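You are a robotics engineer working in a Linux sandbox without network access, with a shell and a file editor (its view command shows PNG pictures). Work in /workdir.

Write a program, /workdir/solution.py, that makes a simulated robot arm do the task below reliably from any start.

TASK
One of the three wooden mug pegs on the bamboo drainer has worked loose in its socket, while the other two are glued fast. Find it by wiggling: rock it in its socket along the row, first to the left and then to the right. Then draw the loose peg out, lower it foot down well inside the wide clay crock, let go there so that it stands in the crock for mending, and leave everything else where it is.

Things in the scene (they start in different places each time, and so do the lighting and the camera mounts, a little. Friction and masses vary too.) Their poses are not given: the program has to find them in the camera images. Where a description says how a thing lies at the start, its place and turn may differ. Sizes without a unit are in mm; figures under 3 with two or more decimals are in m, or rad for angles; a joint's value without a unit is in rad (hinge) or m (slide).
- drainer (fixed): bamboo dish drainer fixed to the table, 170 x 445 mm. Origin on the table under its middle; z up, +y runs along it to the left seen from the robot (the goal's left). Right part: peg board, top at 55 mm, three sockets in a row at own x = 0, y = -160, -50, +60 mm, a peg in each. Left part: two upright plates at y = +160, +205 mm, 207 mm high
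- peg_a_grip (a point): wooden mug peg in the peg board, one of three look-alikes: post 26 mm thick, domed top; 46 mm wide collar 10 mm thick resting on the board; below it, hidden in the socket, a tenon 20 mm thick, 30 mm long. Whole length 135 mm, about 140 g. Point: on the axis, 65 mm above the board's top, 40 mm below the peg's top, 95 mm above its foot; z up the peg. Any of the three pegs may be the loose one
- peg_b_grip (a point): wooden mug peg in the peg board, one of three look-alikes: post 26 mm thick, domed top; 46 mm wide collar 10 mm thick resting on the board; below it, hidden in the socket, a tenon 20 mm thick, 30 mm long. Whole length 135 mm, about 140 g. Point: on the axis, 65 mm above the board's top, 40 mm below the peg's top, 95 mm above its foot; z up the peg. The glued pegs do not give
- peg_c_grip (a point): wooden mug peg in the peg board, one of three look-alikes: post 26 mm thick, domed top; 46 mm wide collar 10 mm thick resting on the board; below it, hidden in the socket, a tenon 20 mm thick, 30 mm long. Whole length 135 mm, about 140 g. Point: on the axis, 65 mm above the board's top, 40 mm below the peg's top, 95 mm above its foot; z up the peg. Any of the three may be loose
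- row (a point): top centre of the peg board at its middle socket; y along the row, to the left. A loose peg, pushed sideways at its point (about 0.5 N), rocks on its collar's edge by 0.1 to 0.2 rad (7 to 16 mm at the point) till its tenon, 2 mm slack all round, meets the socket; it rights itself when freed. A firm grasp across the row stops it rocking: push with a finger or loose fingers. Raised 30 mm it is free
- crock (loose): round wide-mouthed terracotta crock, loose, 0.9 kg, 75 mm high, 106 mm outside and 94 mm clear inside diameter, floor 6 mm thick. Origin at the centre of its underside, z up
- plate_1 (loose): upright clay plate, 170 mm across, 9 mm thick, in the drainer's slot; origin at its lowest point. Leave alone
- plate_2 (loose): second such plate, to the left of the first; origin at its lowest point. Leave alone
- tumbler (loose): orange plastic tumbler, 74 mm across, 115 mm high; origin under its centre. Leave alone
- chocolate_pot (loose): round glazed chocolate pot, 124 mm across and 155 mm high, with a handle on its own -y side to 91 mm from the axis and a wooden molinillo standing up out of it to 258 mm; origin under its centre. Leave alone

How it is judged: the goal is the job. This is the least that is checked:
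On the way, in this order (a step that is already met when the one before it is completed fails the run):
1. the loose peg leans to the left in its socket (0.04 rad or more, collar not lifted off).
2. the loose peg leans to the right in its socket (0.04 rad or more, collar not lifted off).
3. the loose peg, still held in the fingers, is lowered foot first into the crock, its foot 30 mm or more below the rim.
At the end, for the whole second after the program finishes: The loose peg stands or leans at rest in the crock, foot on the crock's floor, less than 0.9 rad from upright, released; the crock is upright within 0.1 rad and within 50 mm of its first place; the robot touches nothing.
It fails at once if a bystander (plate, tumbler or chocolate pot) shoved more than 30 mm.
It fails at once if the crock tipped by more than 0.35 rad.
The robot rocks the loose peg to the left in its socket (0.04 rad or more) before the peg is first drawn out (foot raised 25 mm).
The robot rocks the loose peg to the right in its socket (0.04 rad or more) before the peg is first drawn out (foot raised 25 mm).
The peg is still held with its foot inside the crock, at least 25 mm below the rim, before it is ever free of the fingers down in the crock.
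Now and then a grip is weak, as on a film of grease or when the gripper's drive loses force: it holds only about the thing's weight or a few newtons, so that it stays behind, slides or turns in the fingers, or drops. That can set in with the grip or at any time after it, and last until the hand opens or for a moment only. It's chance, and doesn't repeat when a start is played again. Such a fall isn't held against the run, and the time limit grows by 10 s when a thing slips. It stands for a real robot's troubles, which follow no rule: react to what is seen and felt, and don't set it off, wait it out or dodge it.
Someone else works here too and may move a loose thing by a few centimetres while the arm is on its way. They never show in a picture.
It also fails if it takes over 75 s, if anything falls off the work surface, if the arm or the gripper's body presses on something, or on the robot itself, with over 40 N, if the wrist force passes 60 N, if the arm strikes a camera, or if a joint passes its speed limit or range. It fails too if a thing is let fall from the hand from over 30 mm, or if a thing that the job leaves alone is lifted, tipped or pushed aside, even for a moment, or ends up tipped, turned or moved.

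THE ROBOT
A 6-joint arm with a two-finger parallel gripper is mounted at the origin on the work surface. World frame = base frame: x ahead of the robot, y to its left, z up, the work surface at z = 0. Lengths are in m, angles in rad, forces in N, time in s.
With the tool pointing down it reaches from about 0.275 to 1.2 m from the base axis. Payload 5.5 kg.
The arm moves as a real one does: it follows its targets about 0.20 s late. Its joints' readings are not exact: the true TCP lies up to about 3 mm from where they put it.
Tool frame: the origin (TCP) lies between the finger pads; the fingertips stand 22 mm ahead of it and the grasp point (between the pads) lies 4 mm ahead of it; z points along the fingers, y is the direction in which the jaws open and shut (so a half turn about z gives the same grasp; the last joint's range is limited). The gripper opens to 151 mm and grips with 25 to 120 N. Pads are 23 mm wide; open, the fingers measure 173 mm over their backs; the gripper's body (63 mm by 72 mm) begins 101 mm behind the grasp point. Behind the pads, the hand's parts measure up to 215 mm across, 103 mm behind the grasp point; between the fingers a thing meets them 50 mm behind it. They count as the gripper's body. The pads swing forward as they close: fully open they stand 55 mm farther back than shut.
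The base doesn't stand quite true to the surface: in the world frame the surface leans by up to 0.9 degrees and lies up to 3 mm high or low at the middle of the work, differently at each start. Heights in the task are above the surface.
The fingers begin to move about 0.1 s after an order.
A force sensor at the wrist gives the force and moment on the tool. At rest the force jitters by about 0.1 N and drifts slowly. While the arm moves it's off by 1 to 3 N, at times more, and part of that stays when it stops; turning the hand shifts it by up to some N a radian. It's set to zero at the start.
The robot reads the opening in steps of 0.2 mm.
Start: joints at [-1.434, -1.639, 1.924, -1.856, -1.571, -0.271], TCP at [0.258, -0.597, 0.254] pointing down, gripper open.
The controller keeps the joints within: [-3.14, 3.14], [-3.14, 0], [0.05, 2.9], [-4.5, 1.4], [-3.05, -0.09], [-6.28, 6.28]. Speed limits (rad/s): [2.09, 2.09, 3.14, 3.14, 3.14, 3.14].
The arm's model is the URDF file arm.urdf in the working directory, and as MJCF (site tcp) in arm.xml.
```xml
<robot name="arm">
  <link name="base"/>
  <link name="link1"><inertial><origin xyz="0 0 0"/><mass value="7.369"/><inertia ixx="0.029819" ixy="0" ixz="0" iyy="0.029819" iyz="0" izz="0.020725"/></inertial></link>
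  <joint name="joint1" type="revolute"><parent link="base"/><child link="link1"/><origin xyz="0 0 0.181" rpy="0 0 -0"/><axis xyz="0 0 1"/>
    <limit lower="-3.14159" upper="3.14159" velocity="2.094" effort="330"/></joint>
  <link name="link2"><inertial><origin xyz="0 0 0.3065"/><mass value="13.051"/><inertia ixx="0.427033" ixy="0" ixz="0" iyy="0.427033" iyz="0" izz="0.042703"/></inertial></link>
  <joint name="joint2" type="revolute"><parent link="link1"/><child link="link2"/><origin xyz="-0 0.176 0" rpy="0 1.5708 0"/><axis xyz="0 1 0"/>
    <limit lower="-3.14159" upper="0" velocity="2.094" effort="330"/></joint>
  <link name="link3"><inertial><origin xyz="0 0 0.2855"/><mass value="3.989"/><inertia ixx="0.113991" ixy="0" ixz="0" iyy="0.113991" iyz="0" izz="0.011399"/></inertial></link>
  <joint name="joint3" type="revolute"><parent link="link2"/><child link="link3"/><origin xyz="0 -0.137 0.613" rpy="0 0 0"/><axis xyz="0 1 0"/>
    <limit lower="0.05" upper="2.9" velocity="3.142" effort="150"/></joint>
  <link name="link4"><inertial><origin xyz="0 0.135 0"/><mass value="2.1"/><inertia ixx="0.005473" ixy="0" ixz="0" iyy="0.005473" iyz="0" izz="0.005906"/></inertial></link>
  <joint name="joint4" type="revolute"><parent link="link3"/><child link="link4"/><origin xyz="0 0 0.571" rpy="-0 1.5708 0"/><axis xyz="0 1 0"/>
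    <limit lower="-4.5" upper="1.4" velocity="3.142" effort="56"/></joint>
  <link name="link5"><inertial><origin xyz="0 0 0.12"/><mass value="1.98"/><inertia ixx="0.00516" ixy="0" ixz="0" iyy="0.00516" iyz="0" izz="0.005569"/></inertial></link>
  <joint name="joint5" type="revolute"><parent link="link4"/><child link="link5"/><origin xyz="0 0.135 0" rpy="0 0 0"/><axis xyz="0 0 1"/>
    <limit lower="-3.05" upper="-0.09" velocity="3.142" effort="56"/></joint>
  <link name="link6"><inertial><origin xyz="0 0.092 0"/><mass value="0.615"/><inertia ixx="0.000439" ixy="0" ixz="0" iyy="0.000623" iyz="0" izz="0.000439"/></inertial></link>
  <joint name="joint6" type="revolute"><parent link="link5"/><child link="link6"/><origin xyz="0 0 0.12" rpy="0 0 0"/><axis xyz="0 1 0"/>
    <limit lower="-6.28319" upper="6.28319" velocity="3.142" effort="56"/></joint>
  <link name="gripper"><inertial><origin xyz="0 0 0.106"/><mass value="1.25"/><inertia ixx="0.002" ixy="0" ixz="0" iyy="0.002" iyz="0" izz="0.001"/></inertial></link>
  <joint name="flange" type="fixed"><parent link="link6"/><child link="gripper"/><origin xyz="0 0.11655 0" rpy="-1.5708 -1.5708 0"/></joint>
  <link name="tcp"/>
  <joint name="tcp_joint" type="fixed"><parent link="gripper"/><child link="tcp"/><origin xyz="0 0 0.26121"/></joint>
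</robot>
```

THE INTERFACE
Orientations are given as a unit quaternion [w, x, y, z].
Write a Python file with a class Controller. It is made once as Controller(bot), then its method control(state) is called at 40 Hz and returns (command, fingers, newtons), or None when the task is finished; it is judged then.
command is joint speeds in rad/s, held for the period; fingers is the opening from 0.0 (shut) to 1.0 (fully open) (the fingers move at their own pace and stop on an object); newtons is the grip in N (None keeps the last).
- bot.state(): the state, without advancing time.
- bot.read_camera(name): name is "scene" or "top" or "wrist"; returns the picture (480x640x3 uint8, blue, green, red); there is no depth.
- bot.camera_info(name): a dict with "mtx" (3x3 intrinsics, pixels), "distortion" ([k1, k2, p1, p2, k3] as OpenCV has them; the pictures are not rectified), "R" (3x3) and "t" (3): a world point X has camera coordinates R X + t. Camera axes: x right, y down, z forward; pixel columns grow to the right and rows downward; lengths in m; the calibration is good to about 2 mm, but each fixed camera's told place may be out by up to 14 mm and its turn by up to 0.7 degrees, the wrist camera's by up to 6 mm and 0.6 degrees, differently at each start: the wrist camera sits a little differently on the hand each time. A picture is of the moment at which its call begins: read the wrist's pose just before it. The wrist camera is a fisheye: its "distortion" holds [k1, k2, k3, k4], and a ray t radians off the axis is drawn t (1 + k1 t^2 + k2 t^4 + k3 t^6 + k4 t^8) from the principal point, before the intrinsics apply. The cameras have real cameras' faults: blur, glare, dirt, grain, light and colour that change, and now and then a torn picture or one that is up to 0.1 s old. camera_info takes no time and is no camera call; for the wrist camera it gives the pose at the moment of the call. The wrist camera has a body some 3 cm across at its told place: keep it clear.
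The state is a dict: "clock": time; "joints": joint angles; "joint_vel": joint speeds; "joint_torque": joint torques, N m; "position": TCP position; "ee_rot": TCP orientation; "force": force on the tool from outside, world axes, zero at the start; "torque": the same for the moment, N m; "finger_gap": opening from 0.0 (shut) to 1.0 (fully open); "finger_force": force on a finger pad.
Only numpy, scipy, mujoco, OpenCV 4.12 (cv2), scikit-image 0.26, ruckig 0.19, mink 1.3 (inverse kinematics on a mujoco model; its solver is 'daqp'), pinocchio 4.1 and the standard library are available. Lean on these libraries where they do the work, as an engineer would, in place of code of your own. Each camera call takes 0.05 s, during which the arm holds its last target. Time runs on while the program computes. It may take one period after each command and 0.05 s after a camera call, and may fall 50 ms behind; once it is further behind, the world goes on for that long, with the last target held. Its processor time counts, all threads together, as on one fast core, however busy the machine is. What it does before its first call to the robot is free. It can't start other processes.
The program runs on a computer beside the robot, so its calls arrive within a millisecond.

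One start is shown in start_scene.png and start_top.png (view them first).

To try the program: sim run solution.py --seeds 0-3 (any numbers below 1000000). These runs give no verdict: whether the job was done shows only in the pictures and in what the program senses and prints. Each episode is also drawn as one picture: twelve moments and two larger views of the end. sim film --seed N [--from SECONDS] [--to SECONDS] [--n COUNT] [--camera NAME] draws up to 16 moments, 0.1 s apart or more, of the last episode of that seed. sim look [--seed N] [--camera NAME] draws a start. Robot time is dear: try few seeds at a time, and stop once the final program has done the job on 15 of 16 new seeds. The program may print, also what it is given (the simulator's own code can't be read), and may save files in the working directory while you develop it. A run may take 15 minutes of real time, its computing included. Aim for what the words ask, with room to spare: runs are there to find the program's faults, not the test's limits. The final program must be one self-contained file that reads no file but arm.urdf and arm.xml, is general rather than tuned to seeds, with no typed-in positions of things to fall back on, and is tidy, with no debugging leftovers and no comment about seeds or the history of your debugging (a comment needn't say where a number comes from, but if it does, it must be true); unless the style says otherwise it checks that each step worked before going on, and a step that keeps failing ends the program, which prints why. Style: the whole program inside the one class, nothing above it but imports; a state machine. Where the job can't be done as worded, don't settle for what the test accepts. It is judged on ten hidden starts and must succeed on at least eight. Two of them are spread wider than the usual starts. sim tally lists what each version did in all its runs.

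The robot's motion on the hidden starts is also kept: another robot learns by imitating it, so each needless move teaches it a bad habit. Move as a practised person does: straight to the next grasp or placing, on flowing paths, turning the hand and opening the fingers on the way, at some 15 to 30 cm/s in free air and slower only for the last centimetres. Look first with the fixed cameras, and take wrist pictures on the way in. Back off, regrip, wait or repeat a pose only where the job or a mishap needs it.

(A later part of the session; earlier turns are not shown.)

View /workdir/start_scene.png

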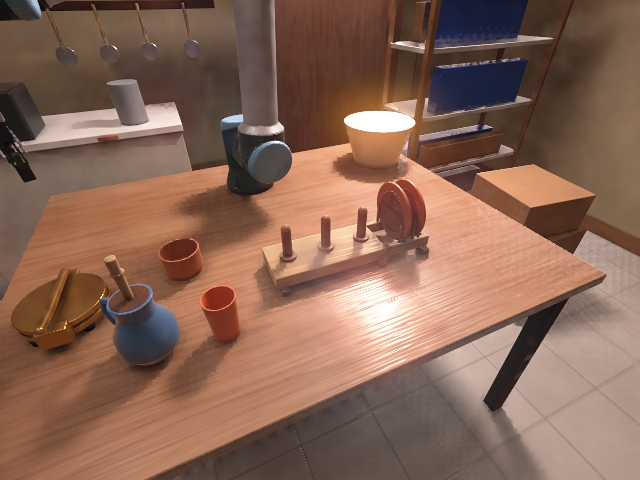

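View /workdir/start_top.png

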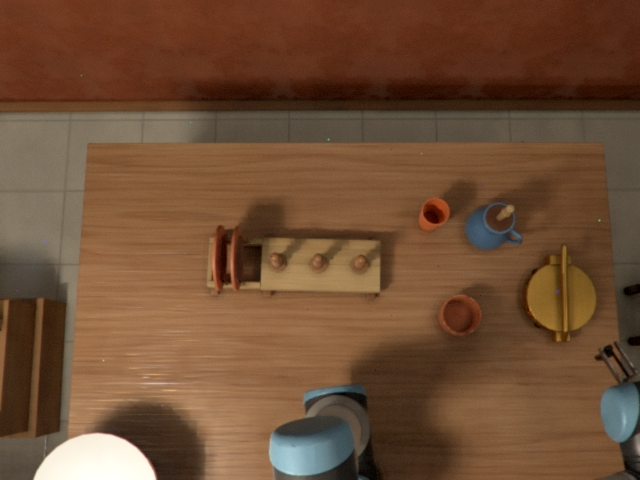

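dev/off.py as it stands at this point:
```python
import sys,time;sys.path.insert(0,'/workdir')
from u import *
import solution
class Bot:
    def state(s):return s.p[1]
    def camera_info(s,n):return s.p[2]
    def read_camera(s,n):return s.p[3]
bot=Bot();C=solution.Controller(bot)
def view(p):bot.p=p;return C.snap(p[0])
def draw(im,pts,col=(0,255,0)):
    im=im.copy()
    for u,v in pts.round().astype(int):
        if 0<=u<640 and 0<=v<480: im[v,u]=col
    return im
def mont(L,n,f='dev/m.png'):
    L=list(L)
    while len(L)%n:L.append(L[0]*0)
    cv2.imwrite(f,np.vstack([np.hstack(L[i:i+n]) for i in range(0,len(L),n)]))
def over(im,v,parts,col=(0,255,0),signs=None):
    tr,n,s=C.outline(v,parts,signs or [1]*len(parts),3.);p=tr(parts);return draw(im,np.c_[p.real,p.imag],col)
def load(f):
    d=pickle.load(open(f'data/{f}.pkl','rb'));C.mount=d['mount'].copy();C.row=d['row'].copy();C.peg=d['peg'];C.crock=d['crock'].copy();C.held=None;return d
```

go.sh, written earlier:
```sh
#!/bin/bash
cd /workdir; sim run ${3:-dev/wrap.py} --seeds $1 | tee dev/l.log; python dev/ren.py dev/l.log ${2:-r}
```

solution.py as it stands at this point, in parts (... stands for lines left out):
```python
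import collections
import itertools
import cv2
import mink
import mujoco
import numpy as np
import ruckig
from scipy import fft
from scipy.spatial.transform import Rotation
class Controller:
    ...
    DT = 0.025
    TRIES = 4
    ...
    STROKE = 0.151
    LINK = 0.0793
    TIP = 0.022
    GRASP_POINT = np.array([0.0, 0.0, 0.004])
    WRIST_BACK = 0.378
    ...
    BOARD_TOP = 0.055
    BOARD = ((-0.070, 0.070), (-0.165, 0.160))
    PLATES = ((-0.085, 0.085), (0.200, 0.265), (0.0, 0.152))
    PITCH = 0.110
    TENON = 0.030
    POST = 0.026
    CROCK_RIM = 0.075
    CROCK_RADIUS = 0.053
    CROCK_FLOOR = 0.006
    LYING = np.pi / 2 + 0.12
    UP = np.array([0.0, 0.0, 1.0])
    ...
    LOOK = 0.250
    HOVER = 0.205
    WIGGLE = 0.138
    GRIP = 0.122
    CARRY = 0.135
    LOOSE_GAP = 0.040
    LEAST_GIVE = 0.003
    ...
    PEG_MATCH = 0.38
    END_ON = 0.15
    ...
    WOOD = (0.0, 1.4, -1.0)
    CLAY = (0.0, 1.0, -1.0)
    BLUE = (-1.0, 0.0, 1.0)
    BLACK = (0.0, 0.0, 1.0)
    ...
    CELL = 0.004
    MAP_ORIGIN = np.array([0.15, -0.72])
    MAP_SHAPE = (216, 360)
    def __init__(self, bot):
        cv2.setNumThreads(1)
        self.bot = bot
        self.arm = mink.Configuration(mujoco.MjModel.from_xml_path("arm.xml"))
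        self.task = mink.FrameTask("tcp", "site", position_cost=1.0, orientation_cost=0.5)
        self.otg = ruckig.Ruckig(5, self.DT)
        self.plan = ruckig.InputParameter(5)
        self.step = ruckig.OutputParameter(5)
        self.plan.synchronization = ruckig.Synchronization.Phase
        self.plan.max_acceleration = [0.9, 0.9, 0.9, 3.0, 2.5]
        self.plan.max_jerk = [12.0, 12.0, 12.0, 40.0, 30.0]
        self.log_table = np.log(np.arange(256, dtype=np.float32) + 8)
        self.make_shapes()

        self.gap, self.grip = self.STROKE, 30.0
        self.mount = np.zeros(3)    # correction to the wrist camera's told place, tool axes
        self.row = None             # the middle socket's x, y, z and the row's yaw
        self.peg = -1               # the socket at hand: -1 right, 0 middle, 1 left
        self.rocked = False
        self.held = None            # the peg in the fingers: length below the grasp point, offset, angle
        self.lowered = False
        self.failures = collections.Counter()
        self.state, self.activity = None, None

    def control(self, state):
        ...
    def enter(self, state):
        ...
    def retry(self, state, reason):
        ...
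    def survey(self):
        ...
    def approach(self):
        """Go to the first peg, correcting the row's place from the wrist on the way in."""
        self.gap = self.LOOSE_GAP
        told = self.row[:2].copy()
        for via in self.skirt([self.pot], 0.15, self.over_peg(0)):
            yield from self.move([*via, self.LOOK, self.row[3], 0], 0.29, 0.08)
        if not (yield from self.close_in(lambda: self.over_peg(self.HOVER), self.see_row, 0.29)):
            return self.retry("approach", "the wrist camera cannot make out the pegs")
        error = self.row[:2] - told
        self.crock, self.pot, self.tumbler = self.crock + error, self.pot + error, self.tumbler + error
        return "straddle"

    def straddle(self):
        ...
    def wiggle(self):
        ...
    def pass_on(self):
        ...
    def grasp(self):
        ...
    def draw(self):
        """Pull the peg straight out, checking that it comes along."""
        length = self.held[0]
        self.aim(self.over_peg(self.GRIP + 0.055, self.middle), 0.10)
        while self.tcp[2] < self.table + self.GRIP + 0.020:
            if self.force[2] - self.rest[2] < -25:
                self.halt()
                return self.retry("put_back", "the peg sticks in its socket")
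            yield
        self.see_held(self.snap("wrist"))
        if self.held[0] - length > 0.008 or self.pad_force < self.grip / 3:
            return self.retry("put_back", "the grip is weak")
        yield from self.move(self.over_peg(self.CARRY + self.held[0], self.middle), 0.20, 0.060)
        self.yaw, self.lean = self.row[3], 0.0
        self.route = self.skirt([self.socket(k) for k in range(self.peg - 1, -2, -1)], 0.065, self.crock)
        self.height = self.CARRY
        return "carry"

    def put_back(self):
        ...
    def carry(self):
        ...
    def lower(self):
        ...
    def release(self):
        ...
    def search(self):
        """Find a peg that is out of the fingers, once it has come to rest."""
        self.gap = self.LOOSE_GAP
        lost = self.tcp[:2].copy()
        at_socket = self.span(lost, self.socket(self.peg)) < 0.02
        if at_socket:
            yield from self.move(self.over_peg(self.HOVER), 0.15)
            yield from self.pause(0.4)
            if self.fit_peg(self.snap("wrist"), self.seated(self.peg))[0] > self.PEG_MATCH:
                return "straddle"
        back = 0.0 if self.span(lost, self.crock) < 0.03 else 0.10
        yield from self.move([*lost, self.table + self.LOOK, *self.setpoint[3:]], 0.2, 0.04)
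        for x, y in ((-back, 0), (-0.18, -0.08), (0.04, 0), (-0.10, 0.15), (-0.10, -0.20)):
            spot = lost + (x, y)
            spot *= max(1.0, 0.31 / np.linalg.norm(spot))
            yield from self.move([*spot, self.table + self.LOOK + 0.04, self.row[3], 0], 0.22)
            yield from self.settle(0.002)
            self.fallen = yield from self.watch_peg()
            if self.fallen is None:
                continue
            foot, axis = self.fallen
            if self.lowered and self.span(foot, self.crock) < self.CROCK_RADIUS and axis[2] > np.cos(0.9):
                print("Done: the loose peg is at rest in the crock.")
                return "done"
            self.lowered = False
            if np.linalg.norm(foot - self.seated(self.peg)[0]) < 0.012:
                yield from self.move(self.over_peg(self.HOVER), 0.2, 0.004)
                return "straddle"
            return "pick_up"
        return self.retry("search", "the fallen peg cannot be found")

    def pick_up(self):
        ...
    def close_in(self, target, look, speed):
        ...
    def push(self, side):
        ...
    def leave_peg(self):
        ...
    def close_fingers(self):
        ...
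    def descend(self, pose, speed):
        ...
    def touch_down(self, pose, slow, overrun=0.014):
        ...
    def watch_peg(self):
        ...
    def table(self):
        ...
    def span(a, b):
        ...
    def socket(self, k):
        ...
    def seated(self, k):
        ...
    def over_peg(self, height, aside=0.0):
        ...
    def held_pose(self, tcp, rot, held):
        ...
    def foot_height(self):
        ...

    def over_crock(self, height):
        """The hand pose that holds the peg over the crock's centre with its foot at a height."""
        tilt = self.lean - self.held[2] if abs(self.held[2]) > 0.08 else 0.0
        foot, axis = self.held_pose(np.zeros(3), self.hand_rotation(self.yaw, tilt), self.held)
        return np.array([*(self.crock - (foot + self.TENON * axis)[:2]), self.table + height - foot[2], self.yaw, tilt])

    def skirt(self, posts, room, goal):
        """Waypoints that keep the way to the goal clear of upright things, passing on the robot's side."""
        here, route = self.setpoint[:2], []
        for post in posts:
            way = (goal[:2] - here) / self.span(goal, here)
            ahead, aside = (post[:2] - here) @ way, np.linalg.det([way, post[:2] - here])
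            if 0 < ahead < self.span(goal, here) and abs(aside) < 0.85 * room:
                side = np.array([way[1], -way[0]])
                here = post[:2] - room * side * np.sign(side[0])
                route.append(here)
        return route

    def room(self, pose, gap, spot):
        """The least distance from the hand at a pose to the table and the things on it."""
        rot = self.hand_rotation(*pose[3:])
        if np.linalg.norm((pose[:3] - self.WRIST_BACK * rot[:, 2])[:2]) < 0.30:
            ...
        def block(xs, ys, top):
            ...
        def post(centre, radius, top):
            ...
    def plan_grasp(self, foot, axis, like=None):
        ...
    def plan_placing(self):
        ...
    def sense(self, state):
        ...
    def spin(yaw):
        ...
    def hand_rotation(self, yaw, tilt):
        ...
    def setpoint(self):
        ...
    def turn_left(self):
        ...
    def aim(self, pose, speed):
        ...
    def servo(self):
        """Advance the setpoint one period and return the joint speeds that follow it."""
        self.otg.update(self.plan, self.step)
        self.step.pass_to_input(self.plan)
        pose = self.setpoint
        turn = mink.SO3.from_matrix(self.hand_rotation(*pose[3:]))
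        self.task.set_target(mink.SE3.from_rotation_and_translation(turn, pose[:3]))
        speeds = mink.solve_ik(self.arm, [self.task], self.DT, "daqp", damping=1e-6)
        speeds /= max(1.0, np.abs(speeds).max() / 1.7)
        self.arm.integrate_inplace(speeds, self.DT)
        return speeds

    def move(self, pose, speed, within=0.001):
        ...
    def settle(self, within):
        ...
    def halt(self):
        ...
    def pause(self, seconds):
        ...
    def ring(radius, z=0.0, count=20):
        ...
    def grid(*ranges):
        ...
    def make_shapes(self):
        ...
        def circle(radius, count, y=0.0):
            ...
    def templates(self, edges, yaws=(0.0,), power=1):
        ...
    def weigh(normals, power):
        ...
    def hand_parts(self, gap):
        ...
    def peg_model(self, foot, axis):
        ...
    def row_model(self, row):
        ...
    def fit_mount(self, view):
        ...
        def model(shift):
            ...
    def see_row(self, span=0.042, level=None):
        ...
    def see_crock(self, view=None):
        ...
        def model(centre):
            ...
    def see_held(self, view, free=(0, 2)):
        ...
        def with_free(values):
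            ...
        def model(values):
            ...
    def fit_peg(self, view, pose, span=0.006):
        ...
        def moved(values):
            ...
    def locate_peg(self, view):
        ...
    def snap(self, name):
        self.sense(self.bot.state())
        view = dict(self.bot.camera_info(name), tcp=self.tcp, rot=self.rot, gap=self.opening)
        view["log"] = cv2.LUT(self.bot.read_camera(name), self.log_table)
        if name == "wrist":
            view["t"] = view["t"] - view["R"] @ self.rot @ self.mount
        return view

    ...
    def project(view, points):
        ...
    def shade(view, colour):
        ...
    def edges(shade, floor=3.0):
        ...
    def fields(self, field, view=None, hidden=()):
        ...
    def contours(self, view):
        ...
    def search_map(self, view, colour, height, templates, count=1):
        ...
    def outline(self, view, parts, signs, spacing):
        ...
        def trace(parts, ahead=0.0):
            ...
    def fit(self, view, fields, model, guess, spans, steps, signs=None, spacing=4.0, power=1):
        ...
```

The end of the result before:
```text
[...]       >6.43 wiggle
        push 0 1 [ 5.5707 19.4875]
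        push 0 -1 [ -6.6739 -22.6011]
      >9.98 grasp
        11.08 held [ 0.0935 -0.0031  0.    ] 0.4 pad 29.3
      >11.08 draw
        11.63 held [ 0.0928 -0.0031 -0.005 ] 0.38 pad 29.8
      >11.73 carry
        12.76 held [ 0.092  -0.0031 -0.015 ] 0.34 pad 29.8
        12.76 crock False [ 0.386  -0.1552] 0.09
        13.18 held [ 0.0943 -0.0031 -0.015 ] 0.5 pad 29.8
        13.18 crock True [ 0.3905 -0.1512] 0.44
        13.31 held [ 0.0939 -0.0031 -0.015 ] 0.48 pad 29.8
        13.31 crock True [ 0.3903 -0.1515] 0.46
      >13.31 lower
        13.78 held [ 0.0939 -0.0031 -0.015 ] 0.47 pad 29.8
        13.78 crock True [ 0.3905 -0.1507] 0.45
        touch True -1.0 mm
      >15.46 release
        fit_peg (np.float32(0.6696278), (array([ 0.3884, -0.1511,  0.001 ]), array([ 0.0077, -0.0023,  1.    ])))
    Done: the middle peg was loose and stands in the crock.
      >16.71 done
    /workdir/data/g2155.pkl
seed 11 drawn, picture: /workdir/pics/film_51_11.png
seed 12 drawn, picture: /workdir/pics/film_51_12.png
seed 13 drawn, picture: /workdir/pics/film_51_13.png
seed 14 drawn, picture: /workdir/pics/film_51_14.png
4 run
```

```bash
cd /workdir; cat > dev/prof.py <<'E'
from off import *
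L=[]
for f in sys.argv[1:]:
  d=load(f);log=d['log'];t=np.array([l[0]['clock'] for l in log]);P=np.array([l[0]['position'] for l in log])
  v=np.linalg.norm(np.diff(P,axis=0),axis=1)/np.diff(t);F=np.array([l[0]['force'] for l in log]);pad=np.array([l[0]['finger_force'] for l in log]);g=np.array([l[0]['finger_gap']*151 for l in log])
  im=np.full((330,1800,3),255,np.uint8);sx=1800/max(20,t[-1])
  def pl(t,y,c):cv2.polylines(im,[np.c_[t*sx,300-y].astype(np.int32)],False,c,1,cv2.LINE_AA)
  pl(t[1:],v*900,(0,0,0));pl(t,P[:,2]*900,(200,0,0));pl(t,pad*5,(0,0,255));pl(t,F[:,2]*8+100,(0,160,0));pl(t,g*2,(200,0,200))
  last=None
  for tt,l in zip(t,log):
    if l[2]!=last:cv2.line(im,(int(tt*sx),0),(int(tt*sx),330),(200,200,200));cv2.putText(im,l[2],(int(tt*sx),320 if len(l[2])%2 else 12),0,.4,(0,0,0));last=l[2]
  L.append(im)
  best={}
  for st,p,name in log:
    if name in('approach','straddle','pass_on'):
      R,tcp=tool(st);g=st['finger_gap']*.151;tip=C.hand_parts(g)[0][0][:,2].max()+.001
      pts=C.grid(np.linspace(-.0115,.0115,5),[-g/2-.011,-g/2-.005,-g/2,g/2,g/2+.005,g/2+.011],[tip,tip-.01,tip-.02])@R.T+tcp
      dd=min((np.hypot(C.span(pts.T,C.socket(k)),np.maximum(pts[:,2]-C.row[2]-.092-.003,0))-.013).min() for k in(-1,0,1))
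      if name!='pass_on' or tcp[2]>C.table+.15: best[name]=min(best.get(name,1),round(dd*1e3,1) if dd<1 else 1) if name in best else round(dd*1e3,1)
  print(f,best,d['mount'])
mont(L,1)
E
python dev/prof.py r11 r12 r14
```

View /workdir/dev/m.png

```text
r11 {'approach': np.float64(32.0), 'straddle': np.float64(6.5)} [ 0.005  -0.0026 -0.0015]
r12 {'approach': np.float64(29.5), 'straddle': np.float64(6.8)} [-0.0019  0.0001  0.003 ]
r14 {'approach': np.float64(33.4), 'straddle': np.float64(4.7), 'pass_on': np.float64(5.5)} [ 0.0026 -0.0018  0.0008]
```

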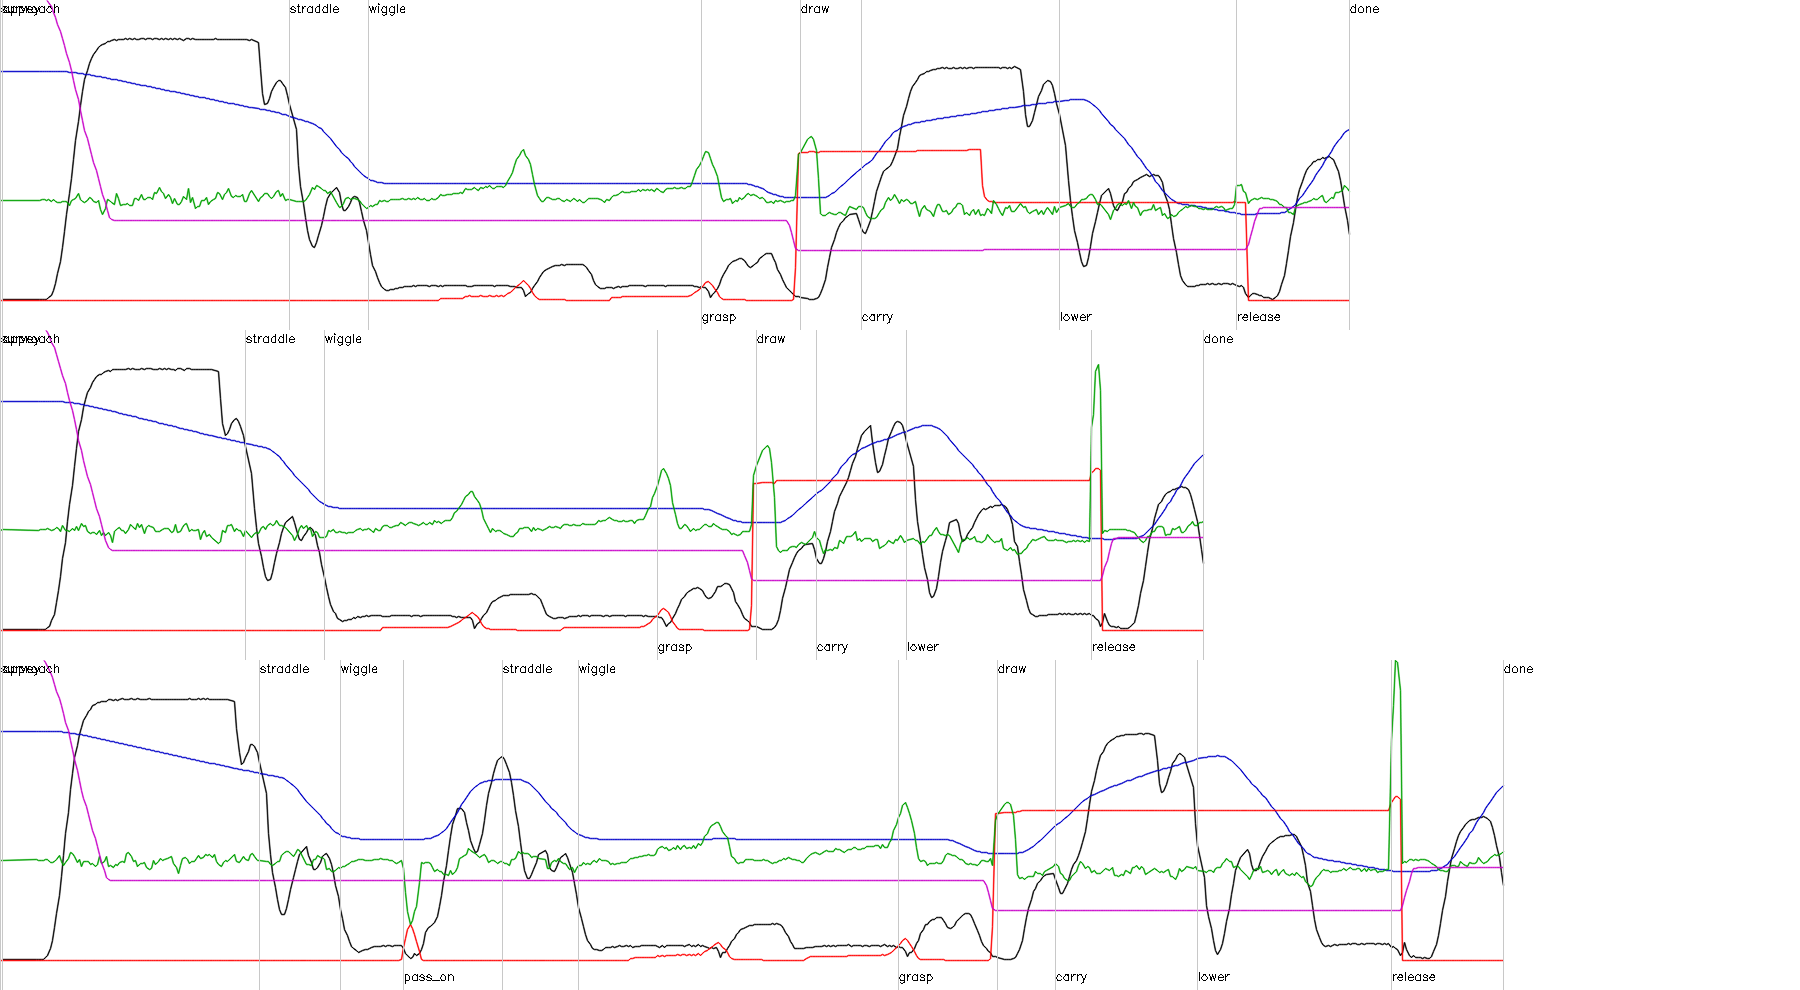

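```bash
cd /workdir; cat > dev/ed.py <<'E'
s=open('/workdir/solution.py').read()
def R(a,b):
    global s
    assert s.count(a)>=1,a
    s=s.replace(a,b)
def save(): open('/workdir/solution.py','w').write(s)
E
cd dev; python - <<'E'
from ed import *
R('''        self.otg.update(self.plan, self.step)
        self.step.pass_to_input(self.plan)
''','''        extra = min(self.owed, 1)
        self.owed -= extra
        for _ in range(1 + extra):
            self.otg.update(self.plan, self.step)
            self.step.pass_to_input(self.plan)
''')
R('''        self.lowered = False
        self.failures''','''        self.lowered = False
        self.owed = 0               # periods that the setpoint has to make up, having stood still for a picture
        self.failures''')
R('''        if name == "wrist":
''','''        self.owed = 2
        if name == "wrist":
''')
R('''self.skirt([self.pot], 0.15, self.over_peg(0))''','''self.skirt([(self.pot, 0.15)], self.over_peg(0))''')
R('''        self.route = self.skirt([self.socket(k) for k in range(self.peg - 1, -2, -1)], 0.065, self.crock)
''','''        glued = [(self.socket(k), 0.065) for k in range(self.peg - 1, -2, -1)]
        self.route = self.skirt([*glued, (self.tumbler, 0.095), (self.pot, 0.14)], self.crock)
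''')
R('''    def skirt(self, posts, room, goal):
        """Waypoints that keep the way to the goal clear of upright things, passing on the robot's side."""
        here, route = self.setpoint[:2], []
        for post in posts:
            way = (goal[:2] - here) / self.span(goal, here)
            ahead, aside = (post[:2] - here) @ way, np.linalg.det([way, post[:2] - here])
            if 0 < ahead < self.span(goal, here) and abs(aside) < 0.85 * room:
                side = np.array([way[1], -way[0]])
                here = post[:2] - room * side * np.sign(side[0])
                route.append(here)
''','''    def skirt(self, posts, goal):
        """Waypoints that keep the way to the goal clear of upright things, each given as (place, room)."""
        here, route = self.setpoint[:2], []
        for post, room in posts:
            way = (goal[:2] - here) / (self.span(goal, here) + 1e-9)
            side = np.array([-way[1], way[0]])
            ahead, aside = (post[:2] - here) @ way, (post[:2] - here) @ side
            if 0 < ahead < self.span(goal, here) and abs(aside) < 0.85 * room:
                here = post[:2] - np.copysign(room, aside) * side
                route.append(here)
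''')
save()
E
cd ..; cat > dev/drop.py <<'E'
import sys
sys.path.insert(0,'/workdir');sys.path.insert(0,'/workdir/dev')
import numpy as np,os,wrap
class Controller(wrap.Controller):
    """Fault injection: the fingers part for a moment somewhere along the carry."""
    t0=None;t1=None;frac=None
    def hook(s,st,r):
        if r is None: return r
        if s.state in('carry','lower') and s.t1 is None:
            if s.frac is None: s.frac=np.random.default_rng().uniform(0,1.0);s.d0=s.span(s.tcp,s.crock)
            if s.span(s.tcp,s.crock)<s.frac*s.d0+.01: s.t1=st['clock'];print('INJECT at',s.tcp,s.frac)
        if s.t1 is not None and st['clock']-s.t1<.2: return r[0],.028/.151,r[2]
        return r
E
dev/go.sh 15-18 f dev/drop.py | grep -v -E "row \[|push|drawn"
```

```text
seed 15: ran (33.87 s, 2.12 s of it while the program computed)
  peaks (forces smoothed over 0.04 s; joint_speed as a share of its limit): {'wrist_N': 14.79, 'joint_speed': 0.41}
  printed:
      >0.00 survey
      >0.03 approach
      >2.75 straddle
      >3.58 wiggle
      >4.25 pass_on
      >5.35 straddle
      >6.15 wiggle
      >9.85 grasp
        10.95 held [ 0.0935 -0.0014  0.    ] 0.4 pad 29.4
      >10.95 draw
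        11.45 held [ 0.0947 -0.0014 -0.005 ] 0.49 pad 29.9
      >11.55 carry
    INJECT at [0.5501 0.0888 0.1867] 0.9397339375334971
    12.2 s: the peg slipped out of the fingers.
      >12.22 search
        14.07 crock True [ 0.5712 -0.1607] 0.75
        14.07 locate (np.float32(0.37453738), (array([ 0.5944, -0.1655,  0.0033]), array([-0.2715,  0.43  ,  0.861 ])))
        15.38 crock True [ 0.5707 -0.161 ] 0.37
        15.38 locate (np.float32(0.32366782), (array([ 0.5116, -0.0809,  0.021 ]), array([-0.03  , -0.9924, -0.1197])))
        17.24 crock True [ 0.5718 -0.1615] 0.79
        17.24 locate (np.float32(0.5518141), (array([ 0.7665, -0.0322,  0.021 ]), array([-0.8799, -0.4599, -0.1196])))
        17.61 crock True [ 0.5718 -0.1617] 0.79
        17.61 locate (np.float32(0.53483665), (array([ 0.7665, -0.0322,  0.021 ]), array([-0.8799, -0.4599, -0.1196])))
        plan_grasp (array([ 0.668 , -0.0837,  0.0196,  0.4816, -0.75  ]), 0.056)
      >17.61 pick_up
        fit_peg (np.float32(0.6711525), (array([ 0.7673, -0.0352,  0.021 ]), array([-0.8799, -0.4599, -0.1196])))
        plan_grasp (array([ 0.6687, -0.0867,  0.0196,  0.4816, -0.75  ]), 0.056)
        touch True 7.5 mm
        23.94 held [ 0.108  -0.0315 -0.9603] 0.61 pad 30.9
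        plan_placing (np.float64(0.4816272668027487), np.float64(-0.0))
      >23.94 carry
        25.77 held [ 0.1057 -0.0315 -1.0253] 0.46 pad 30.6
        25.77 crock True [ 0.5703 -0.164 ] 0.48
        26.32 held [ 0.1057 -0.0315 -1.0353] 0.49 pad 30.3
        26.32 crock True [ 0.567  -0.1652] 0.77
      >26.32 lower
        27.19 held [ 0.105  -0.0315 -1.0453] 0.57 pad 30.2
        27.19 crock True [ 0.5703 -0.1637] 0.58
        touch True 3.0 mm
      >28.59 release
        fit_peg (np.float32(-0.028839208), (array([ 0.5775, -0.1599,  0.002 ]), array([0.022 , 0.1041, 0.9943])))
      >29.77 search
        31.79 crock True [ 0.5713 -0.1625] 0.65
        31.79 locate (np.float32(0.49940166), (array([ 0.5668, -0.1626,  0.0033]), array([0.4244, 0.2725, 0.8635])))
        32.10 crock True [ 0.5708 -0.1622] 0.64
        32.10 locate (np.float32(0.49743846), (array([ 0.5671, -0.1623,  0.0033]), array([0.4179, 0.266 , 0.8687])))
    Done: the loose peg is at rest in the crock.
      >32.10 done
    /workdir/data/g6736.pkl
seed 16: ran (33.98 s, 4.47 s of it while the program computed)
  peaks (forces smoothed over 0.04 s; joint_speed as a share of its limit): {'wrist_N': 15.88, 'joint_speed': 0.28}
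  printed:
      >0.00 survey
      >0.03 approach
      >2.83 straddle
      >3.63 wiggle
      >4.41 pass_on
      >5.51 straddle
      >6.31 wiggle
      >6.98 pass_on
      >8.08 straddle
      >8.88 wiggle
      >12.43 grasp
        13.53 held [ 0.0934 -0.0031  0.    ] 0.37 pad 29.4
      >13.53 draw
        14.03 held [ 0.0931 -0.0031  0.    ] 0.38 pad 29.8
      >14.13 carry
    INJECT at [0.6349 0.0564 0.2231] 0.7465175975077154
    15.4 s: the peg slipped out of the fingers.
      >15.38 search
        17.08 crock True [ 0.5624 -0.2492] 0.74
        17.08 locate (np.float32(0.4466645), (array([ 0.7458, -0.0334,  0.0255]), array([-0.3784, -0.9179, -0.1196])))
        17.43 crock True [ 0.5621 -0.2492] 0.74
        17.43 locate (np.float32(0.4241417), (array([ 0.7449, -0.0328,  0.0255]), array([-0.3576, -0.9262, -0.1194])))
        plan_grasp None
    17.4 s: there is no room to take hold of the fallen peg.
        18.83 crock True [ 0.5626 -0.249 ] 0.74
        18.83 locate (np.float32(0.3605307), (array([ 0.5395, -0.2623,  0.0099]), array([0.293 , 0.4988, 0.8157])))
        20.05 crock False [ 0.5626 -0.249 ] 0.23
        20.05 locate (np.float32(0.28181458), (array([ 0.5459, -0.2752,  0.0078]), array([-0.0943,  0.5397,  0.8366])))
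        22.20 crock True [ 0.5619 -0.2495] 0.75
        22.20 locate (np.float32(0.6084629), (array([ 0.7434, -0.0318,  0.0255]), array([-0.3606, -0.925 , -0.1197])))
        22.59 crock True [ 0.5619 -0.2497] 0.75
        22.59 locate (np.float32(0.5855054), (array([ 0.7435, -0.033 ,  0.0255]), array([-0.3676, -0.9223, -0.1197])))
        plan_grasp None
    22.6 s: there is no room to take hold of the fallen peg.
        23.88 crock True [ 0.5619 -0.2492] 0.75
        23.88 locate (np.float32(0.3948187), (array([ 0.5784, -0.2494,  0.0078]), array([-0.3138,  0.384 ,  0.8684])))
        24.18 crock True [ 0.5629 -0.2492] 0.75
        24.18 locate (np.float32(0.35595563), (array([ 0.533 , -0.2533,  0.0099]), array([0.4459, 0.3885, 0.8063])))
        24.55 crock True [ 0.5626 -0.2492] 0.74
        24.55 locate (np.float32(0.32961708), (array([ 0.5805, -0.2485,  0.0078]), array([-0.3353,  0.3538,  0.8732])))
        25.72 crock True [ 0.5644 -0.2485] 0.49
        25.72 locate (np.float32(0.25356668), (array([ 0.5378, -0.2667,  0.0099]), array([0.2228, 0.5285, 0.8192])))
        27.47 crock True [ 0.5609 -0.2495] 0.73
        27.47 locate (np.float32(0.59355086), (array([ 0.7425, -0.0316,  0.0255]), array([-0.3536, -0.9277, -0.1197])))
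        27.77 crock True [ 0.5611 -0.2502] 0.71
        27.77 locate (np.float32(0.6220739), (array([ 0.7431, -0.0327,  0.0255]), array([-0.3676, -0.9223, -0.1197])))
        plan_grasp None
    27.8 s: there is no room to take hold of the fallen peg.
        29.10 crock True [ 0.5616 -0.2495] 0.73
        29.10 locate (np.float32(0.34236616), (array([ 0.5581, -0.2575,  0.0078]), array([-0.1027,  0.4717,  0.8758])))
        30.29 crock True [ 0.5649 -0.2475] 0.75
        30.29 locate (np.float32(0.3460098), (array([ 0.5356, -0.2459,  0.0078]), array([0.3253, 0.3291, 0.8865])))
        32.07 crock True [ 0.5616 -0.2505] 0.65
        32.07 locate (np.float32(0.61802006), (array([ 0.7447, -0.0326,  0.0255]), array([-0.3815, -0.9166, -0.1196])))
        32.37 crock True [ 0.5611 -0.2502] 0.65
        32.37 locate (np.float32(0.6259408), (array([ 0.7448, -0.0332,  0.0255]), array([-0.3884, -0.9137, -0.1195])))
        plan_grasp None
    Giving up after 4 tries: there is no room to take hold of the fallen peg.
      >32.37 done
    /workdir/data/g6735.pkl
seed 17: ran (69.78 s, 9.15 s of it while the program computed)
  peaks (forces smoothed over 0.04 s; joint_speed as a share of its limit): {'wrist_N': 13.11, 'joint_speed': 0.46}
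  printed:
      >0.00 survey
      >0.03 approach
      >2.96 straddle
      >3.78 wiggle
      >4.51 pass_on
      >5.61 straddle
      >6.41 wiggle
      >7.16 pass_on
      >8.26 straddle
      >9.06 wiggle
      >12.61 grasp
        13.71 held [ 0.0935 -0.0045  0.    ] 0.3 pad 29.4
      >13.71 draw
        14.21 held [ 0.0931 -0.0045 -0.01  ] 0.39 pad 29.9
      >14.31 carry
    INJECT at [ 0.5479 -0.196   0.2257] 0.2948373056709479
        16.41 held [ 0.1152 -0.0045  0.005 ] 0.44 pad 0.0
        16.41 crock True [ 0.5417 -0.382 ] 0.69
    16.7 s: the peg slipped out of the fingers.
      >16.66 search
        18.26 crock True [ 0.5415 -0.3823] 0.65
        18.26 locate (np.float32(0.4138046), (array([ 0.5582, -0.5703,  0.024 ]), array([-0.9207, -0.3715, -0.1195])))
        18.60 crock True [ 0.542  -0.3825] 0.65
        18.60 locate (np.float32(0.30533662), (array([ 0.5648, -0.5546,  0.024 ]), array([-0.9796,  0.162 , -0.1191])))
        18.92 crock True [ 0.542  -0.3825] 0.65
        18.92 locate (np.float32(0.30101946), (array([ 0.5649, -0.5545,  0.024 ]), array([-0.9808,  0.1547, -0.1191])))
        20.16 crock True [ 0.5422 -0.3833] 0.39
        20.16 locate (np.float32(0.31364518), (array([ 0.487 , -0.1097,  0.024 ]), array([ 0.9894,  0.0822, -0.1193])))
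        21.95 crock True [ 0.542  -0.3823] 0.57
        21.95 locate (np.float32(0.38416514), (array([ 0.5453, -0.3732,  0.0063]), array([ 0.3451, -0.0522,  0.9371])))
        22.26 crock True [ 0.542  -0.3825] 0.55
        22.26 locate (np.float32(0.37037194), (array([ 0.547 , -0.5717,  0.024 ]), array([-0.8855, -0.4491, -0.1189])))
        22.57 crock True [ 0.542  -0.3825] 0.55
        22.57 locate (np.float32(0.38233617), (array([ 0.5444, -0.3754,  0.0063]), array([ 0.3663, -0.0224,  0.9302])))
        22.88 crock True [ 0.542  -0.3825] 0.55
        22.88 locate (np.float32(0.3408729), (array([ 0.5369, -0.3658,  0.0063]), array([ 0.4011, -0.0466,  0.9148])))
        23.43 crock True [ 0.542  -0.3825] 0.55
        23.43 locate (np.float32(0.36827257), (array([ 0.5489, -0.5752,  0.024 ]), array([-0.9329, -0.3396, -0.1197])))
        25.07 crock True [ 0.543 -0.384] 0.6
        25.07 locate (np.float32(0.34384635), (array([ 0.5315, -0.3967,  0.0084]), array([0.091 , 0.5725, 0.8148])))
        27.40 crock True [ 0.5417 -0.3823] 0.74
        27.40 locate (np.float32(0.38452873), (array([ 0.514 , -0.3951,  0.002 ]), array([0.1984, 0.0294, 0.9797])))
        27.71 crock True [ 0.5417 -0.382 ] 0.74
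        27.71 locate (np.float32(0.3086061), (array([ 0.5482, -0.5625,  0.024 ]), array([ 0.0043, -0.9928, -0.1193])))
        28.08 crock True [ 0.5417 -0.3823] 0.74
        28.08 locate (np.float32(0.3089869), (array([ 0.5453, -0.563 ,  0.024 ]), array([ 0.0391, -0.9922, -0.1186])))
    28.1 s: the fallen peg cannot be found.
        29.43 crock True [ 0.542  -0.3815] 0.41
        29.43 locate (np.float32(0.4067478), (array([ 0.5319, -0.3639,  0.0063]), array([-0.1689, -0.4033,  0.8993])))
        29.81 crock True [ 0.5425 -0.3815] 0.4
        29.81 locate (np.float32(0.38691512), (array([ 0.53  , -0.365 ,  0.0063]), array([-0.1617, -0.3969,  0.9035])))
        plan_grasp (array([ 0.5146, -0.4027,  0.0992,  1.184 , -0.    ]), 0.056)
      >29.81 pick_up
        fit_peg (np.float32(0.13019222), (array([ 0.515 , -0.3552,  0.0063]), array([ 0.0227, -0.2643,  0.9642])))
    32.3 s: the fallen peg is not where it was seen.
      >32.33 search
        34.38 crock True [ 0.5422 -0.382 ] 0.71
        34.38 locate (np.float32(0.2557219), (array([ 0.4469, -0.5365,  0.024 ]), array([-0.0524,  0.9914, -0.1195])))
        35.77 crock True [ 0.5427 -0.3818] 0.34
        35.77 locate (np.float32(0.33941415), (array([ 0.529 , -0.362 ,  0.0063]), array([-0.1538, -0.4442,  0.8826])))
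        37.57 crock True [ 0.5412 -0.3825] 0.65
        37.57 locate (np.float32(0.30456904), (array([ 0.5294, -0.3547,  0.0084]), array([ 0.3932, -0.3766,  0.8388])))
        39.25 crock True [ 0.5432 -0.3838] 0.62
        39.25 locate (np.float32(0.37190583), (array([ 0.56  , -0.5733,  0.024 ]), array([-0.9277, -0.3536, -0.1197])))
        41.69 crock True [ 0.5412 -0.3845] 0.78
        41.69 locate (np.float32(0.47868183), (array([ 0.5204, -0.3744,  0.0084]), array([ 0.192 , -0.4759,  0.8583])))
        42.05 crock True [ 0.5405 -0.3845] 0.77
        42.05 locate (np.float32(0.47029415), (array([ 0.5208, -0.3728,  0.0084]), array([ 0.1852, -0.4894,  0.8522])))
        plan_grasp (array([ 0.5384, -0.4193,  0.0964, -1.209 ,  0.    ]), 0.056)
      >42.05 pick_up
        fit_peg (np.float32(0.24825764), (array([ 0.5289, -0.3662,  0.0084]), array([ 0.3552, -0.3936,  0.8479])))
    44.4 s: the fallen peg is not where it was seen.
      >44.37 search
        46.34 crock True [ 0.5415 -0.38  ] 0.74
        46.34 locate (np.float32(0.29379514), (array([ 0.5285, -0.3531,  0.0084]), array([ 0.2127, -0.4543,  0.8651])))
        47.47 crock True [ 0.5427 -0.3818] 0.44
        47.47 locate (np.float32(0.42793068), (array([ 0.5242, -0.3641,  0.0063]), array([-0.0963, -0.3995,  0.9117])))
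        47.77 crock True [ 0.543  -0.3808] 0.45
        47.77 locate (np.float32(0.36238495), (array([ 0.5239, -0.3641,  0.0063]), array([-0.089 , -0.4064,  0.9094])))
        48.07 crock True [ 0.543  -0.3808] 0.44
        48.07 locate (np.float32(0.37635222), (array([ 0.5253, -0.3654,  0.0063]), array([-0.1107, -0.3991,  0.9102])))
        49.81 crock True [ 0.5417 -0.3825] 0.63
        49.81 locate (np.float32(0.3001772), (array([ 0.5389, -0.3534,  0.0084]), array([ 0.2676, -0.4601,  0.8466])))
        51.38 crock True [ 0.542  -0.3823] 0.62
        51.38 locate (np.float32(0.3385957), (array([ 0.5143, -0.3911,  0.0084]), array([0.3822, 0.3576, 0.8521])))
        53.81 crock True [ 0.541  -0.3858] 0.77
        53.81 locate (np.float32(0.53475845), (array([ 0.5198, -0.3736,  0.0084]), array([ 0.2845, -0.469 ,  0.8361])))
        54.34 crock True [ 0.541 -0.385] 0.76
        54.34 locate (np.float32(0.5125686), (array([ 0.5189, -0.3745,  0.0063]), array([ 0.299 , -0.4459,  0.8436])))
        plan_grasp (array([ 0.5473, -0.4169,  0.0985, -0.9802,  0.    ]), 0.056)
      >54.34 pick_up
        fit_peg (np.float32(0.24235535), (array([ 0.5307, -0.3613,  0.0063]), array([ 0.2844, -0.4808,  0.8294])))
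    56.6 s: the fallen peg is not where it was seen.
      >56.64 search
        58.42 crock True [ 0.5412 -0.3818] 0.74
        58.42 locate (np.float32(0.32943308), (array([ 0.5279, -0.3545,  0.0084]), array([ 0.2241, -0.4212,  0.8788])))
        59.67 crock True [ 0.5412 -0.3823] 0.48
        59.67 locate (np.float32(0.3932515), (array([ 0.5268, -0.3688,  0.0063]), array([-0.1546, -0.356 ,  0.9216])))
        59.98 crock True [ 0.5405 -0.3828] 0.47
        59.98 locate (np.float32(0.3517337), (array([ 0.5259, -0.3681,  0.0063]), array([-0.14  , -0.3568,  0.9236])))
        60.30 crock True [ 0.5407 -0.3828] 0.47
        60.30 locate (np.float32(0.37012962), (array([ 0.529 , -0.3675,  0.0063]), array([-0.1326, -0.3778,  0.9163])))
        62.04 crock True [ 0.5417 -0.3825] 0.6
        62.04 locate (np.float32(0.31797704), (array([ 0.5359, -0.3541,  0.0084]), array([ 0.3377, -0.4406,  0.8317])))
        63.62 crock True [ 0.5417 -0.3823] 0.63
        63.62 locate (np.float32(0.30942494), (array([ 0.5266, -0.4067,  0.0084]), array([-0.0607,  0.4996,  0.8641])))
        65.95 crock True [ 0.5412 -0.385 ] 0.78
        65.95 locate (np.float32(0.45341042), (array([ 0.5644, -0.3785,  0.0084]), array([-0.3364, -0.4079,  0.8488])))
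        66.28 crock True [ 0.5412 -0.385 ] 0.76
        66.28 locate (np.float32(0.46572325), (array([ 0.5644, -0.3778,  0.0084]), array([-0.3364, -0.4079,  0.8488])))
        plan_grasp (array([ 0.5324, -0.4165,  0.1011,  0.8812, -0.3   ]), 0.056)
      >66.28 pick_up
        fit_peg (np.float32(0.1984837), (array([ 0.5719, -0.3589,  0.0084]), array([-0.3977, -0.3219,  0.8592])))
    Giving up after 4 tries: the fallen peg is not where it was seen.
      >68.42 done
    /workdir/data/g6737.pkl
seed 18: ran (50.61 s, 5.41 s of it while the program computed)
  peaks (forces smoothed over 0.04 s; joint_speed as a share of its limit): {'wrist_N': 16.18, 'joint_speed': 0.33}
  printed:
      >0.00 survey
      >0.03 approach
      >2.37 straddle
      >3.17 wiggle
      >3.92 pass_on
      >5.02 straddle
      >5.82 wiggle
      >6.37 pass_on
      >7.39 straddle
      >8.19 wiggle
      >11.62 grasp
        12.69 held [ 0.0935 -0.0056  0.    ] 0.25 pad 29.3
      >12.69 draw
        13.19 held [ 0.0939 -0.0056 -0.04  ] 0.34 pad 29.9
      >13.29 carry
    INJECT at [ 0.369  -0.177   0.2255] 0.3205555839397869
        14.92 held [ 0.095  -0.0056 -0.04  ] 0.41 pad 29.9
        14.92 crock True [ 0.3709 -0.3195] 0.81
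    15.2 s: the peg slipped out of the fingers.
      >15.24 search
        16.57 crock True [ 0.3726 -0.3177] 0.79
        16.57 locate (np.float32(0.2687755), (array([ 0.355 , -0.3396,  0.0064]), array([0.2795, 0.3989, 0.8733])))
        17.90 crock True [ 0.3721 -0.3157] 0.56
        17.90 locate (np.float32(0.27500865), (array([0.2836, 0.0948, 0.022 ]), array([-0.986 , -0.1164, -0.1197])))
        20.16 crock True [ 0.3699 -0.3172] 0.72
        20.16 locate (np.float32(0.32676938), (array([ 0.4176, -0.407 ,  0.022 ]), array([-0.8833,  0.4532, -0.1196])))
        21.79 crock True [ 0.3724 -0.3192] 0.66
        21.79 locate (np.float32(0.298692), (array([ 0.4421, -0.4098,  0.022 ]), array([-0.9388,  0.3235, -0.1183])))
        24.07 crock True [ 0.3721 -0.314 ] 0.84
        24.07 locate (np.float32(0.3191772), (array([ 0.3586, -0.1763,  0.022 ]), array([ 0.9887, -0.0908, -0.1193])))
    24.1 s: the fallen peg cannot be found.
        25.33 crock True [ 0.3724 -0.3138] 0.65
        25.33 locate (np.float32(0.33394423), (array([ 0.3855, -0.3217,  0.0043]), array([-0.443 , -0.1409,  0.8854])))
        26.59 crock True [ 0.3744 -0.314 ] 0.35
        26.59 locate (np.float32(0.2993249), (array([ 0.3677, -0.2796,  0.0064]), array([-0.2885, -0.5986,  0.7472])))
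        28.31 crock True [ 0.3706 -0.3155] 0.85
        28.31 locate (np.float32(0.32781628), (array([ 0.3461, -0.1705,  0.022 ]), array([ 0.9864, -0.1131, -0.1195])))
        29.97 crock True [ 0.3731 -0.3155] 0.4
        29.97 locate (np.float32(0.25050414), (array([0.2871, 0.0516, 0.022 ]), array([-0.9924,  0.0328, -0.1189])))
        32.33 crock True [ 0.3729 -0.3125] 0.43
        32.33 locate (np.float32(0.24453104), (array([ 0.3631, -0.2744,  0.0064]), array([-0.0462, -0.7312,  0.6806])))
    32.3 s: the fallen peg cannot be found.
        33.63 crock False [ 0.3729 -0.3125] 0.22
        33.63 locate (np.float32(0.23113173), (array([ 0.3664, -0.2714,  0.0064]), array([-0.0691, -0.762 ,  0.6439])))
        34.77 crock False [ 0.3729 -0.3125] 0.1
        34.77 locate (np.float32(0.14351562), (array([ 0.2081, -0.2674,  0.022 ]), array([ 0.0192, -0.9927, -0.1194])))
        36.60 crock True [ 0.3719 -0.3135] 0.56
        36.60 locate (np.float32(0.26420864), (array([ 0.3627, -0.2798,  0.0064]), array([ 0.0316, -0.7111,  0.7024])))
        38.27 crock False [ 0.3719 -0.3135] 0.2
        38.27 locate (np.float32(0.23881398), (array([ 0.3557, -0.2   ,  0.022 ]), array([-0.3784, -0.9179, -0.1196])))
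        40.67 crock False [ 0.3719 -0.3135] 0.01
        40.67 locate (np.float32(0.20856015), (array([ 0.4456, -0.4703,  0.022 ]), array([-0.6057, -0.7867, -0.1196])))
    40.7 s: the fallen peg cannot be found.
        41.88 crock False [ 0.3719 -0.3135] 0.0
        41.88 locate (np.float32(0.27721792), (array([ 0.2429, -0.468 ,  0.022 ]), array([ 0.0566, -0.9912, -0.1197])))
        43.12 crock False [ 0.3719 -0.3135] 0.0
        43.12 locate (np.float32(0.16793522), (array([ 0.2115, -0.4855,  0.022 ]), array([ 0.0267, -0.9925, -0.1195])))
        44.98 crock False [ 0.3719 -0.3135] 0.01
        44.98 locate (np.float32(-0.15), (array([0.4507, 0.0955, 0.019 ]), array([ 0.0598, -0.0598,  0.9964])))
        46.56 crock False [ 0.3719 -0.3135] 0.07
        46.56 locate (np.float32(0.21309943), (array([ 0.2685, -0.3226,  0.022 ]), array([-0.0417, -0.9919, -0.1196])))
        49.00 crock False [ 0.3719 -0.3135] 0.0
        49.00 locate (np.float32(0.0), (array([0.2648, 0.656 , 0.022 ]), array([-0.3143,  0.9418, -0.1195])))
    Giving up after 4 tries: the fallen peg cannot be found.
      >49.00 done
    /workdir/data/g6738.pkl
4 run
```

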